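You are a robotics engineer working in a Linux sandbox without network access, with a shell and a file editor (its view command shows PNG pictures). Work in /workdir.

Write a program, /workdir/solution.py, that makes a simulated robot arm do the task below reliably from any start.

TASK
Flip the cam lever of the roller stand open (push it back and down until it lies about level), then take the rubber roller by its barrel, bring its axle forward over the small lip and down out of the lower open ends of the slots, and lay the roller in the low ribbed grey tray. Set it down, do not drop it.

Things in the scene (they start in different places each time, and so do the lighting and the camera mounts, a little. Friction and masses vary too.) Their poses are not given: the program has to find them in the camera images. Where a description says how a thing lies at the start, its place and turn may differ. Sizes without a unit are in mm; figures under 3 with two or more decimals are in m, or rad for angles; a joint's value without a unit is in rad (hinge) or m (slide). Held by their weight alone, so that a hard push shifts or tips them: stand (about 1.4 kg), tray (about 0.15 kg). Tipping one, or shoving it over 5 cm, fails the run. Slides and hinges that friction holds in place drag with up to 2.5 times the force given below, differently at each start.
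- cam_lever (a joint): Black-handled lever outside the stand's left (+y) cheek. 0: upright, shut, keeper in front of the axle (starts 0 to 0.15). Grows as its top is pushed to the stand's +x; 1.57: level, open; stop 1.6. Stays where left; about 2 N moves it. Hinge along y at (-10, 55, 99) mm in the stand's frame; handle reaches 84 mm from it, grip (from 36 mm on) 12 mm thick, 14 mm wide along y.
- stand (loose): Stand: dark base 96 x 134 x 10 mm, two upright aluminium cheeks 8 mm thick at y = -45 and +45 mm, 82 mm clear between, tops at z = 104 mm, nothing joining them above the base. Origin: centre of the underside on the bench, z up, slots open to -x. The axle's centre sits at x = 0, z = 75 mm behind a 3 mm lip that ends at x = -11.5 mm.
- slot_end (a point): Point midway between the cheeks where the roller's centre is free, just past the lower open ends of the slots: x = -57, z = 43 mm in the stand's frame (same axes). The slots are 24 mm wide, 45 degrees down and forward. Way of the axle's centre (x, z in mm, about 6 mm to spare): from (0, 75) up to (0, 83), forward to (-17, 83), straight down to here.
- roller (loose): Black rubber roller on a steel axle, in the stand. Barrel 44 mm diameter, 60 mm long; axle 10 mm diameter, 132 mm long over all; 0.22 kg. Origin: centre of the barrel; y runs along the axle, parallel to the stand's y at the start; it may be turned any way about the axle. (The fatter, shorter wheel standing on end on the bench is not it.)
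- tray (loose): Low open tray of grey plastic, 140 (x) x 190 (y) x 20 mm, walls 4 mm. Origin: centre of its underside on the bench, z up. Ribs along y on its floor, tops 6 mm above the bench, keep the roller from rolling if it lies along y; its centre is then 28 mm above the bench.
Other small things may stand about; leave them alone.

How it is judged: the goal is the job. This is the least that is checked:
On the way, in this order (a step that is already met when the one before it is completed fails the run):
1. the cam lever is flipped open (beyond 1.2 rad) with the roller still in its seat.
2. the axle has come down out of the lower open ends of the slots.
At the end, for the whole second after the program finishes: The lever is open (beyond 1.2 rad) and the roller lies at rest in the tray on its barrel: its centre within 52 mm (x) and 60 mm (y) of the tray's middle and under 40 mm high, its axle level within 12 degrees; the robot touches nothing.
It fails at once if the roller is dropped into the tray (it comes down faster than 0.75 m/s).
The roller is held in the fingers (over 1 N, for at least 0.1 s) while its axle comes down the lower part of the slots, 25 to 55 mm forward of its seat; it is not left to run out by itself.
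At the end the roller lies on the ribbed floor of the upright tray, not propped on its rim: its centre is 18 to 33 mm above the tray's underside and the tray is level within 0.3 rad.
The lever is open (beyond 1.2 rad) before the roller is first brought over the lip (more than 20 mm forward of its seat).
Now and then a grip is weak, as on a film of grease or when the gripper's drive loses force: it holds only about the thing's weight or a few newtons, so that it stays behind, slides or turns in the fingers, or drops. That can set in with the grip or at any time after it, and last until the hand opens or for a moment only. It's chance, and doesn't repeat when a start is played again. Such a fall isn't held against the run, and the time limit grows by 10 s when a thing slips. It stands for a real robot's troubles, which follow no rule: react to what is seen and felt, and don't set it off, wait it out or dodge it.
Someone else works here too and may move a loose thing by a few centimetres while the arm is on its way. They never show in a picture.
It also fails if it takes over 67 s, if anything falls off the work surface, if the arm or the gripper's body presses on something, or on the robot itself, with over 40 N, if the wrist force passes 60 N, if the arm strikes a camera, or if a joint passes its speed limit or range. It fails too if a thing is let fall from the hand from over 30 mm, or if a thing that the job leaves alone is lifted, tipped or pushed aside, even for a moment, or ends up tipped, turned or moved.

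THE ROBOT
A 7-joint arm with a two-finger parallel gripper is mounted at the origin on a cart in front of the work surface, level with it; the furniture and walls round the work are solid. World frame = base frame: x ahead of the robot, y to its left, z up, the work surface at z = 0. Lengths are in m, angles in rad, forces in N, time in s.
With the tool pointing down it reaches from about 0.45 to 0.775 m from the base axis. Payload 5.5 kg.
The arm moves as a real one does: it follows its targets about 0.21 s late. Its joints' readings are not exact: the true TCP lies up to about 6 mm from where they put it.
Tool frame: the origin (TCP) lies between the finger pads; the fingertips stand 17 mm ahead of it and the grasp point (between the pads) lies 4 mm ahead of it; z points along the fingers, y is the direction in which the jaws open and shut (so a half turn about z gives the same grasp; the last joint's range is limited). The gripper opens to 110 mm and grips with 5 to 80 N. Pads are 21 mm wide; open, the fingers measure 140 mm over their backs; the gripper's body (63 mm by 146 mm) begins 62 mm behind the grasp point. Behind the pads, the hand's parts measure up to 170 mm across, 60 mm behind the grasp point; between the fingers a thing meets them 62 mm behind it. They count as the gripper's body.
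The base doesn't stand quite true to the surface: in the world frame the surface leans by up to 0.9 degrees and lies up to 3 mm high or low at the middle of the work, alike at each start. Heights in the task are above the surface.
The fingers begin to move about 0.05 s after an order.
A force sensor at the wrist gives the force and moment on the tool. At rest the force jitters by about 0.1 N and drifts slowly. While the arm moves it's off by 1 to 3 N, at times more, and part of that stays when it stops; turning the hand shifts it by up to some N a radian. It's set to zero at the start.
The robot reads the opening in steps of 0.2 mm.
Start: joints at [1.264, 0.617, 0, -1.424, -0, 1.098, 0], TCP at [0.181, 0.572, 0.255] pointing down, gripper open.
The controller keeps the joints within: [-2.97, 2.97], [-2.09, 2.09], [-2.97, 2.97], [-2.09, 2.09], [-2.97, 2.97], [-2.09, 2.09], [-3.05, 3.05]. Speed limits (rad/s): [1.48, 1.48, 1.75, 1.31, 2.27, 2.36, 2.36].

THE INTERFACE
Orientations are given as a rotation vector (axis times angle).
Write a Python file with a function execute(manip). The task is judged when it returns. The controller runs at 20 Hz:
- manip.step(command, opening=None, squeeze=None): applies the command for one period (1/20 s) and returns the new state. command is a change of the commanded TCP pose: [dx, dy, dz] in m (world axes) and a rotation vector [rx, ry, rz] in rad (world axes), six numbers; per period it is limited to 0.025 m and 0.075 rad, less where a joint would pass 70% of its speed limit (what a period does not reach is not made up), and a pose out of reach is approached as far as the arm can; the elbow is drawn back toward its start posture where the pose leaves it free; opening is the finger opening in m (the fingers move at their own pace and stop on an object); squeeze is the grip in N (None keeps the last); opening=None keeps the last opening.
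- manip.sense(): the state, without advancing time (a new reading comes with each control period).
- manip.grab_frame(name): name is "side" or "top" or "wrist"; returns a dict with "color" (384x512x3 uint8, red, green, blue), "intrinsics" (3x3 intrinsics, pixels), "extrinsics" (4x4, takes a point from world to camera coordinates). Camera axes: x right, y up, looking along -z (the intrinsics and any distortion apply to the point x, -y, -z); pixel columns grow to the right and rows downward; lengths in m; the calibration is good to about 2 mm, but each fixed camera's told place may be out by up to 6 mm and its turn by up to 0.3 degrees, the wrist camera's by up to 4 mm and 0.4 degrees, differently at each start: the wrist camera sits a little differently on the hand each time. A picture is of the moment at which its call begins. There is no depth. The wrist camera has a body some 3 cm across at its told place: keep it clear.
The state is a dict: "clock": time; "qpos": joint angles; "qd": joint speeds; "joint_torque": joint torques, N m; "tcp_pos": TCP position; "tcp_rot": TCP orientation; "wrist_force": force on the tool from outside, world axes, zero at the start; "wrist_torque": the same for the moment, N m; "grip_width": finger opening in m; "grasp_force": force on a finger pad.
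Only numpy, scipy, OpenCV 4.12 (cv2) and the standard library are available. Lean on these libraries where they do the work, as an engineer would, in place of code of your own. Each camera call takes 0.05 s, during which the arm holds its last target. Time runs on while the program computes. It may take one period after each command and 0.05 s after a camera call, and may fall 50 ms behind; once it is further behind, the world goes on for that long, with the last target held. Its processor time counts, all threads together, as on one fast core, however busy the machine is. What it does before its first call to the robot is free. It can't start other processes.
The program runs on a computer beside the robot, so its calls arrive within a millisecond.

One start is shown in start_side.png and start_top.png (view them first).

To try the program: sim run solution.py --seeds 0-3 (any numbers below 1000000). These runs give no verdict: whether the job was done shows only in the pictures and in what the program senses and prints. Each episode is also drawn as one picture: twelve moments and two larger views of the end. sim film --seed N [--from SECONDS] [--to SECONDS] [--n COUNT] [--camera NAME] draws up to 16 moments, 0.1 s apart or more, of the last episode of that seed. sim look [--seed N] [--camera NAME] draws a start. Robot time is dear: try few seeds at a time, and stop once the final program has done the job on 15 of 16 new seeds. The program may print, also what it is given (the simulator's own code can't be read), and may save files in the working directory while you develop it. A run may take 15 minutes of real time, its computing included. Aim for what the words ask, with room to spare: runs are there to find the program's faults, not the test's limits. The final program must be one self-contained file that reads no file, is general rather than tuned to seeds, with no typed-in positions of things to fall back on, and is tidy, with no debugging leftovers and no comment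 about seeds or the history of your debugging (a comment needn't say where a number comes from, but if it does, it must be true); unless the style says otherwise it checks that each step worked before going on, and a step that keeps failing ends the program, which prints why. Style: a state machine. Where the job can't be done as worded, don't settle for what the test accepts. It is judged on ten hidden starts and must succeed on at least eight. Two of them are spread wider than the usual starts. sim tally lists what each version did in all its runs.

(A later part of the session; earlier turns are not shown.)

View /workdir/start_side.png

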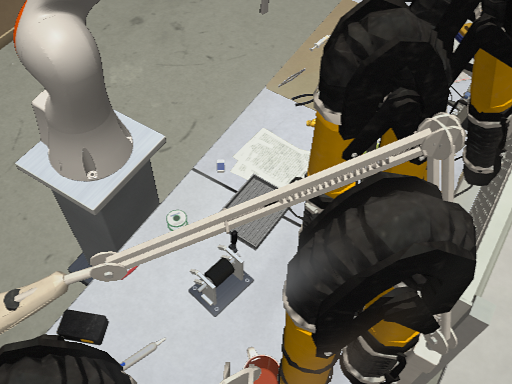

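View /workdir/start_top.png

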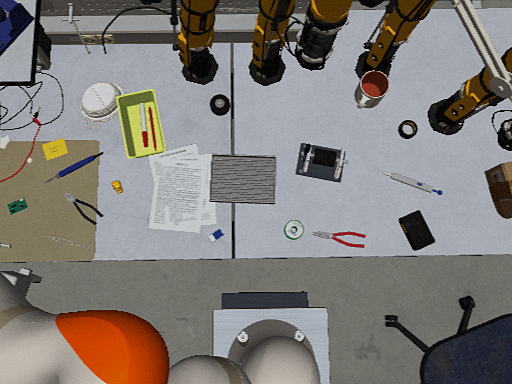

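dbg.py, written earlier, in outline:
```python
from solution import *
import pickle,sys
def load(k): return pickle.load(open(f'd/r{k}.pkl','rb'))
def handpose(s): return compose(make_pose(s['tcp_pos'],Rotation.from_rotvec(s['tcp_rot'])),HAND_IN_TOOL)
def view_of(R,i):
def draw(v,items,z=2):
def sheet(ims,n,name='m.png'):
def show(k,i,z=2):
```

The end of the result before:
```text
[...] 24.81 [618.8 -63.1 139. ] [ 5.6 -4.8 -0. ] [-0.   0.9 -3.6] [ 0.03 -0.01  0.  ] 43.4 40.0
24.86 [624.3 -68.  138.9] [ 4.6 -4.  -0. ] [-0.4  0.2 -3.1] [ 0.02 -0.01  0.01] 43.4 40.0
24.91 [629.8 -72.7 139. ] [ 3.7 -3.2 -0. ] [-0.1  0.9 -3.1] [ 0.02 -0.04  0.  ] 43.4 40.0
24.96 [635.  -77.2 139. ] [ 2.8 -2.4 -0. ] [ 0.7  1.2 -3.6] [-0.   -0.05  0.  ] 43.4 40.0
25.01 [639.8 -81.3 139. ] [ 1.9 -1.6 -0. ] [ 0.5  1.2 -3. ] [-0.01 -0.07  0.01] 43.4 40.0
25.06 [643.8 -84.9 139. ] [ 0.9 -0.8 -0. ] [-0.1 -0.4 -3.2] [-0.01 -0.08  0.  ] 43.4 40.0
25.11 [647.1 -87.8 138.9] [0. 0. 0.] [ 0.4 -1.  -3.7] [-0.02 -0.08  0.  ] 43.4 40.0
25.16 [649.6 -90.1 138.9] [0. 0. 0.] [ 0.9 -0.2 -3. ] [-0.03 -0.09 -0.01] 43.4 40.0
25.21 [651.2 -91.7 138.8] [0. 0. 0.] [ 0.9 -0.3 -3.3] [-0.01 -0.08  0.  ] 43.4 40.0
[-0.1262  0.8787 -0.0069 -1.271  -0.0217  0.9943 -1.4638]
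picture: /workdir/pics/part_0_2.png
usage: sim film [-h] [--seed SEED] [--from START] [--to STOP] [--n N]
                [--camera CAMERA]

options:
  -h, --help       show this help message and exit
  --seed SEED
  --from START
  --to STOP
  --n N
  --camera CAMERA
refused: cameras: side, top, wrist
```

```bash
cd /workdir; cat solution.py > probe.py; cat >> probe.py <<'E'
import pickle
def execute(m):
    r=Robot(m); r.calibrate_wrist_camera(); fr=[m.grab_frame('top'),m.grab_frame('side')]
    def look(x,y,z,yaw,el):
        # camera on top, fingers pointing forward
        R=Rotation.from_euler('z',yaw-np.pi/2)*Rotation.from_euler('x',el)
        r.move(make_pose([x,y,z],R),0.25,max_force=30); r.wait(.2)
        f=m.grab_frame('wrist');H=matrix(r.pose);f['extrinsics']=f['extrinsics']@H@r.camera_error@np.linalg.inv(H);fr.append(f);print(r.pose,r.state['qpos'].round(2))
    try:
        r.move([.33,.40,.30,0,0,-.6],.25)
        look(.45,.40,.36,0.0,1.0)
        look(.50,.36,.42,-.5,1.45)
        look(.55,.20,.42,-.3,1.45)
        look(.55,.0,.42,0,1.45)
        look(.53,-.18,.42,0.1,1.45)
        look(.53,-.18,.42,-0.4,1.45)
    finally: pickle.dump(fr,open('d/p2.pkl','wb'))
E
sim run probe.py --seeds 2; python3 -c "
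from dbg import *
fr=pickle.load(open('d/p2.pkl','rb'))
sheet([(255*(f['color'][...,::-1]/255.)**.6).astype('uint8') for f in fr],3)"
```

View /workdir/m.png

```text
seed 2: stopped at 13.60 s: the program stopped with an error, or used up its computing time (13.6 s)
  peaks (forces smoothed over 0.04 s; joint_speed as a share of its limit): {'wrist_N': 1.96, 'joint_speed': 0.7}
  printed:
    Traceback (most recent call last):
      File "/workdir/probe.py", line 887, in execute
        look(.55,.0,.42,0,1.45)
        ~~~~^^^^^^^^^^^^^^^^^^^
      File "/workdir/probe.py", line 880, in look
        r.move(make_pose([x,y,z],R),0.25,max_force=30); r.wait(.2)
        ~~~~~~^^^^^^^^^^^^^^^^^^^^^^^^^^^^^^^^^^^^^^^^
      File "/workdir/probe.py", line 415, in move
        raise Blocked("the pose is out of reach")
    program.Blocked: the pose is out of reach
    [ 4.49943210e-01  4.00008849e-01  3.59974110e-01  9.99883017e-01
     -2.45793799e-05 -1.57070591e+00] [ 1.59  0.42 -0.65 -1.89 -1.12  0.65  1.9 ]
    [ 4.99978960e-01  3.59982295e-01  4.19971064e-01  1.44989605e+00
     -5.08409727e-06 -2.07069032e+00] [ 1.59  0.75 -0.75 -1.63 -1.12  1.15  2.14]
    [ 5.49990720e-01  1.99997720e-01  4.19984987e-01  1.44998983e+00
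      8.67697538e-05 -1.87096405e+00] [ 1.49  0.5  -0.88 -2.08 -1.77  0.82  2.57]
seed 2 drawn, picture: /workdir/pics/film_7_2.png
1 run
```

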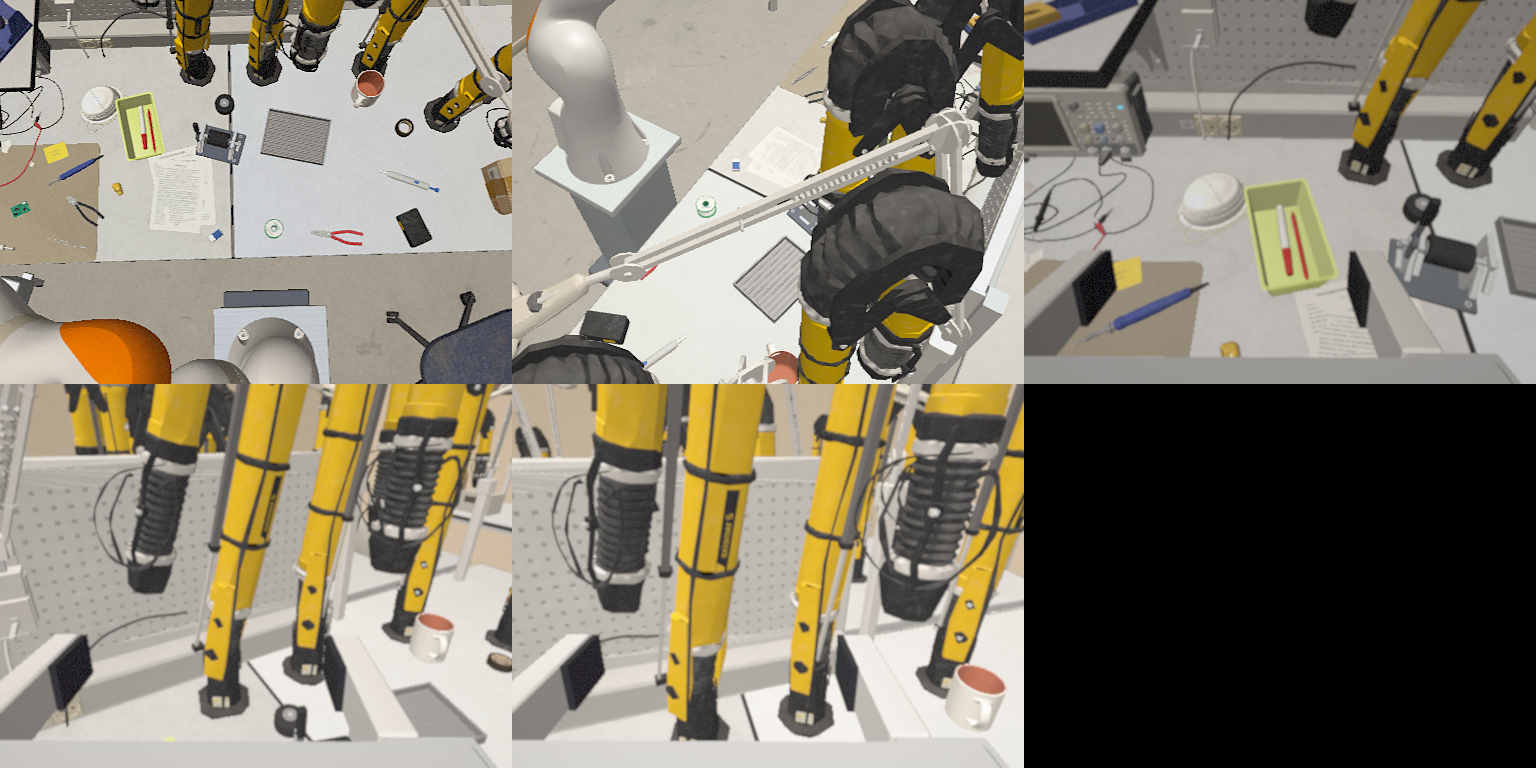

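```bash
cd /workdir; wc solution.py; cat > t3.py <<'E'
from dbg import *
fr=pickle.load(open('d/p2.pkl','rb'))
V=[View(f) for f in fr]
def tri(obs):
    r=least_squares(lambda p:np.concatenate([V[i].project(p)-np.array(uv) for i,uv in obs]),[.8,0,.4]);return r.x,np.abs(r.fun).max().round(1)
print('tool2 tip',tri([(3,(392,184)),(4,(400,230))]))
print('tool2 ring',tri([(3,(398,147)),(4,(410,186))]))
print('tool2 ring up',tri([(3,(420,58)),(4,(444,66))]))
print('tool2 top',tri([(3,(432,5)),(4,(458,2))]))
print('tool1 tip',tri([(3,(147,206)),(4,(108,224)),(2,(302,32))]))
print('foot1',tri([(3,(223,320)),(2,(340,168)),(0,(196,70))]))
print('foot2',tri([(3,(306,285)),(4,(293,335)),(0,(264,71))]))
print('foot3',tri([(3,(403,247)),(4,(438,297))]))
print('leg1 band',tri([(3,(262,82)),(4,(208,94))]))
print('leg2 band',tri([(3,(343,55)),(4,(332,55))]))
print('lamp elbow',tri([(0,(492,80)),(1,(108+6,266))]))
ims=[cv2.resize((255*(f['color'][...,::-1]/255.)**.6).astype('uint8'),None,fx=2,fy=2,interpolation=cv2.INTER_CUBIC) for f in (fr[0],fr[1],fr[3],fr[4])]
for v,im in zip((V[0],V[1],V[3],V[4]),ims):
    for p,c in (([.651,-.092,.41],(0,0,255)),(tri([(3,(392,184)),(4,(400,230))])[0],(0,255,0)),(tri([(3,(420,58)),(4,(444,66))])[0],(255,0,0))):
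        cv2.circle(im,tuple((v.project(np.array(p))*2).astype(int)),6,c,2)
sheet(ims,2)
E
python3 t3.py
```

View /workdir/m.png

```text
  873  4306 39173 solution.py
tool2 tip (array([ 0.7706, -0.1183,  0.2626]), np.float64(0.8))
tool2 ring (array([ 0.7755, -0.1226,  0.3318]), np.float64(1.8))
tool2 ring up (array([ 0.7874, -0.1466,  0.4853]), np.float64(0.0))
tool2 top (array([ 0.7709, -0.1278,  0.5561]), np.float64(4.5))
tool1 tip (array([0.9614, 0.2989, 0.2327]), np.float64(3.1))
foot1 (array([ 0.8692,  0.1991, -0.0118]), np.float64(2.9))
foot2 (array([ 0.8608, -0.0052, -0.007 ]), np.float64(1.8))
foot3 (array([ 0.9099, -0.4198, -0.0666]), np.float64(1.2))
leg1 band (array([0.816 , 0.1467, 0.4597]), np.float64(0.1))
leg2 band (array([ 0.8336, -0.0149,  0.4949]), np.float64(2.8))
lamp elbow (array([ 0.592 , -0.4176,  0.5522]), np.float64(1.5))
```

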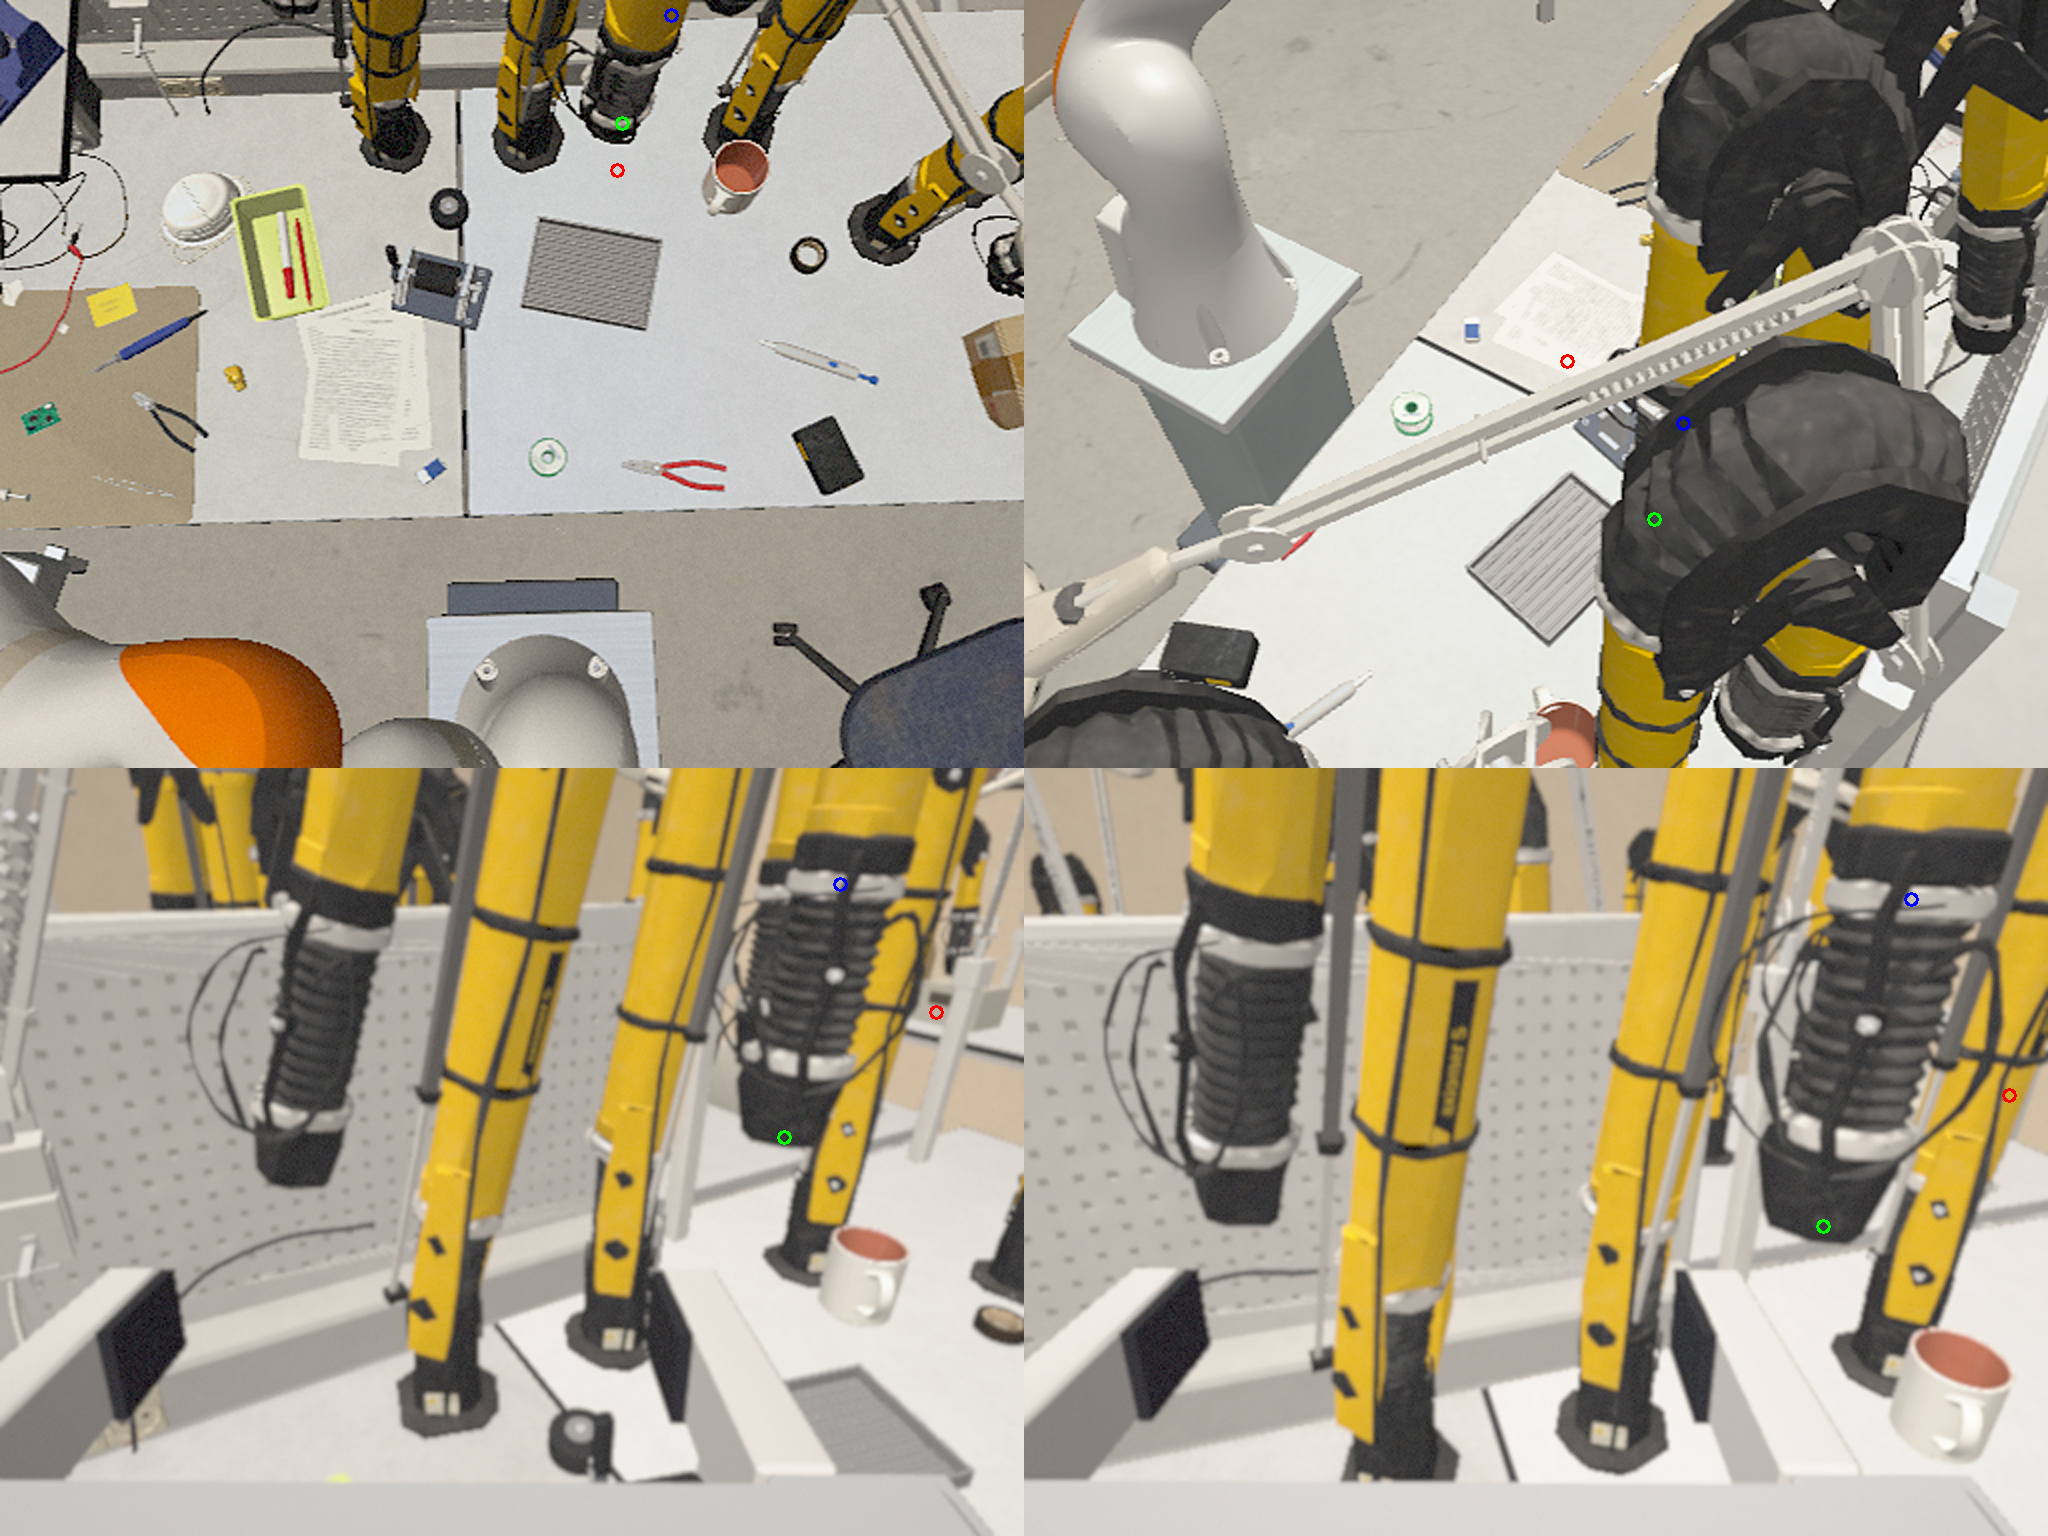

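```bash
cd /workdir; cat > t4.py <<'E'
from dbg import *
fr=pickle.load(open('d/p2.pkl','rb'))
V=[View(f) for f in fr]
def back(v,u,w,z):
    return np.r_[least_squares(lambda p:v.project(np.r_[p,z])-[u,w],[.6,0]).x,z]
print('tip front',back(V[0],305,70,.27),back(V[0],305,70,.30),'ring',back(V[0],306,62,.335),'ring up',back(V[0],314,27,.485),back(V[0],314,22,.52))
def tri(obs):
    r=least_squares(lambda p:np.concatenate([V[i].project(p)-np.array(uv) for i,uv in obs]),[.8,0,.4]);return r.x,np.abs(r.fun).max().round(1)
print(tri([(0,(314,27)),(4,(444,66))]),tri([(0,(306,62)),(4,(410,186))]))
# lamp: point seen at top (445,0) on the side line
a,b=np.array([114,266.]),np.array([440,135.]);n=np.array([-(b-a)[1],(b-a)[0]]);n/=np.linalg.norm(n)
for uv in ((445,2),(510,108)):
  r=least_squares(lambda p:np.r_[V[0].project(p)-uv,(V[1].project(p)-a)@n],[.7,-.4,.6]);print('lamp',r.x)
p0=pickle.load(open('d/p0.pkl','rb'))
ref=cv2.imread('tops/0.png',0);sift=cv2.SIFT_create();k0,d0=sift.detectAndCompute(ref,None)
out=[]
for i in range(140):
    import os,subprocess
    if not os.path.exists(f'tops/{i}.png'):
        p=subprocess.run(f'sim look --seed {i} --camera top',shell=True,capture_output=True,text=True).stdout.split()[-1];os.rename(p,f'tops/{i}.png')
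    im=cv2.imread(f'tops/{i}.png');k,d=sift.detectAndCompute(cv2.cvtColor(im,6),None)
    m=[x for x,y in cv2.BFMatcher().knnMatch(d,d0,2) if x.distance<.75*y.distance]
    H,_=cv2.findHomography(np.float32([k[x.queryIdx].pt for x in m]),np.float32([k0[x.trainIdx].pt for x in m]),cv2.RANSAC,2)
    f=dict(p0['top']);f['color']=im[...,::-1].copy();v=View(f);v.camera=np.linalg.inv(H)@v.camera
    g=v.search(STAND_PLAN,WORK_CENTRE,WORK_EXTENT,np.arange(-1.2,1.21,.1),6);S=[v.fit(stand_model(0),x.pose,FLAT_SPREAD,TOP_REACHES) for x in g];s=best_fit(S)
    t=v.search(TRAY_PLAN,WORK_CENTRE,WORK_EXTENT,np.arange(-1.52,1.6,.08),1)[0]
    out.append(np.r_[i,s.pose[[0,1,5]],s.support,int(np.argmax([x.support for x in S])),t.pose[[0,1,5]],t.support])
out=np.array(out);np.save('d/starts.npy',out);print(out.min(0),out.max(0),sep='\n')
print(out[np.argsort(-out[:,1])[:12]]);print(out[np.argsort(-out[:,6])[:12]]);print(out[np.argsort(np.hypot(out[:,1],out[:,2]))[:6]]);print(out[np.argsort(out[:,2])[:6]])
E
python3 t4.py
```

```text
tip front [ 0.7456 -0.1012  0.27  ] [ 0.7328 -0.0978  0.3   ] ring [ 0.7378 -0.097   0.335 ] ring up [ 0.7468 -0.0993  0.485 ] [ 0.739 -0.095  0.52 ]
(array([ 0.7425, -0.1   ,  0.4898]), np.float64(0.7)) (array([ 0.739 , -0.0906,  0.3481]), np.float64(2.8))
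lamp [ 0.7125 -0.3114  0.6249]
lamp [ 0.5477 -0.4563  0.5262]
[ 0.      0.4369 -0.2785 -0.3509  0.7121  0.      0.4614 -0.2783 -0.24    0.7635]
[139.       0.6805   0.2988   0.3439   1.       0.       0.6992   0.2947   0.24     1.0404]
[[ 96.       0.6805   0.2001  -0.0064   0.92     0.       0.5128  -0.0618   0.24     0.9833]
 [  9.       0.6636  -0.0733   0.1886   0.7576   0.       0.5991   0.1327   0.16     0.8097]
 [ 85.       0.6629  -0.0474  -0.0095   0.8553   0.       0.4994   0.1541   0.08     0.9062]
 [ 97.       0.6621   0.125    0.3127   0.8571   0.       0.5115  -0.078   -0.24     0.9249]
 [ 58.       0.6593  -0.2691  -0.2109   0.8636   0.       0.4614   0.2947  -0.16     0.8832]
 [122.       0.6551   0.0757  -0.2018   0.8      0.       0.5751  -0.1882  -0.24     0.8381]
 [ 17.       0.6523   0.1025  -0.0878   0.8391   0.       0.4858  -0.0758   0.08     0.9446]
 [ 66.       0.6493  -0.089    0.0838   0.831    0.       0.5164   0.1576  -0.08     0.8234]
 [133.       0.6452   0.0741   0.0512   0.7375   0.       0.5921  -0.2006   0.16     0.8554]
 [ 23.       0.6421   0.1059  -0.2654   0.8961   0.       0.4936  -0.2089  -0.16     0.8751]
 [ 81.       0.6404  -0.0651   0.0855   0.7714   0.       0.4644   0.0324  -0.24     0.8078]
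 [ 88.       0.6383  -0.2397   0.1252   0.8571   0.       0.5382   0.0796  -0.08     0.9598]]
[[ 47.       0.5194   0.1607  -0.2811   0.8636   0.       0.6992  -0.0861   0.16     0.9333]
 [ 13.       0.6288  -0.2334  -0.1719   0.7826   0.       0.6843   0.0898  -0.24     0.918 ]
 [ 68.       0.4617   0.2177   0.0859   0.9101   0.       0.668   -0.072    0.       1.0033]
 [113.       0.5089   0.1632   0.0724   0.9556   0.       0.6553  -0.0608  -0.16     0.8856]
 [134.       0.5039  -0.027    0.1918   0.9885   0.       0.65     0.0778   0.08     0.8416]
 [ 60.       0.5705  -0.1299   0.3318   0.9873   0.       0.6454   0.086    0.24     0.886 ]
 [  2.       0.6285   0.1311  -0.287    0.8684   0.       0.6435  -0.0938  -0.24     0.8818]
 [ 77.       0.5911  -0.2656  -0.1185   0.8154   0.       0.6416   0.1002  -0.24     0.8812]
 [ 82.       0.5003  -0.1403   0.3346   0.8987   0.       0.6408   0.1075  -0.08     0.8997]
 [ 14.       0.6019  -0.0836   0.2399   0.8481   0.       0.6396   0.1573   0.08     0.8748]
 [ 71.       0.5338   0.114    0.0977   0.8876   0.       0.6218  -0.1931  -0.16     0.9066]
 [123.       0.6196  -0.1004  -0.2185   0.7564   0.       0.6214   0.1311  -0.16     0.9153]]
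[[ 36.       0.4642   0.12    -0.0751   0.9368   0.       0.4788  -0.2513   0.16     0.8099]
 [137.       0.4775   0.084    0.0834   0.9255   0.       0.5307  -0.2649  -0.08     0.9503]
 [126.       0.4505   0.2131   0.3404   0.9674   0.       0.5808  -0.2222   0.24     0.9177]
 [ 30.       0.4369   0.247    0.0627   0.8989   0.       0.5061  -0.1672  -0.24     0.9329]
 [ 70.       0.4601   0.2066   0.322    0.9121   0.       0.6043  -0.2036  -0.24     0.8683]
 [134.       0.5039  -0.027    0.1918   0.9885   0.       0.65     0.0778   0.08     0.8416]]
[[ 31.       0.5792  -0.2785  -0.0147   0.8514   0.       0.5372   0.011   -0.16     0.9271]
 [ 51.       0.5361  -0.2761  -0.2025   0.8143   0.       0.5757   0.104    0.08     0.7767]
 [103.       0.5532  -0.2693   0.2617   0.8861   0.       0.4859   0.0727   0.08     0.9021]
 [ 58.       0.6593  -0.2691  -0.2109   0.8636   0.       0.4614   0.2947  -0.16     0.8832]
 [115.       0.5086  -0.2667   0.22     0.9157   0.       0.5268   0.1367  -0.08     0.9092]
 [ 77.       0.5911  -0.2656  -0.1185   0.8154   0.       0.6416   0.1002  -0.24     0.8812]]
```

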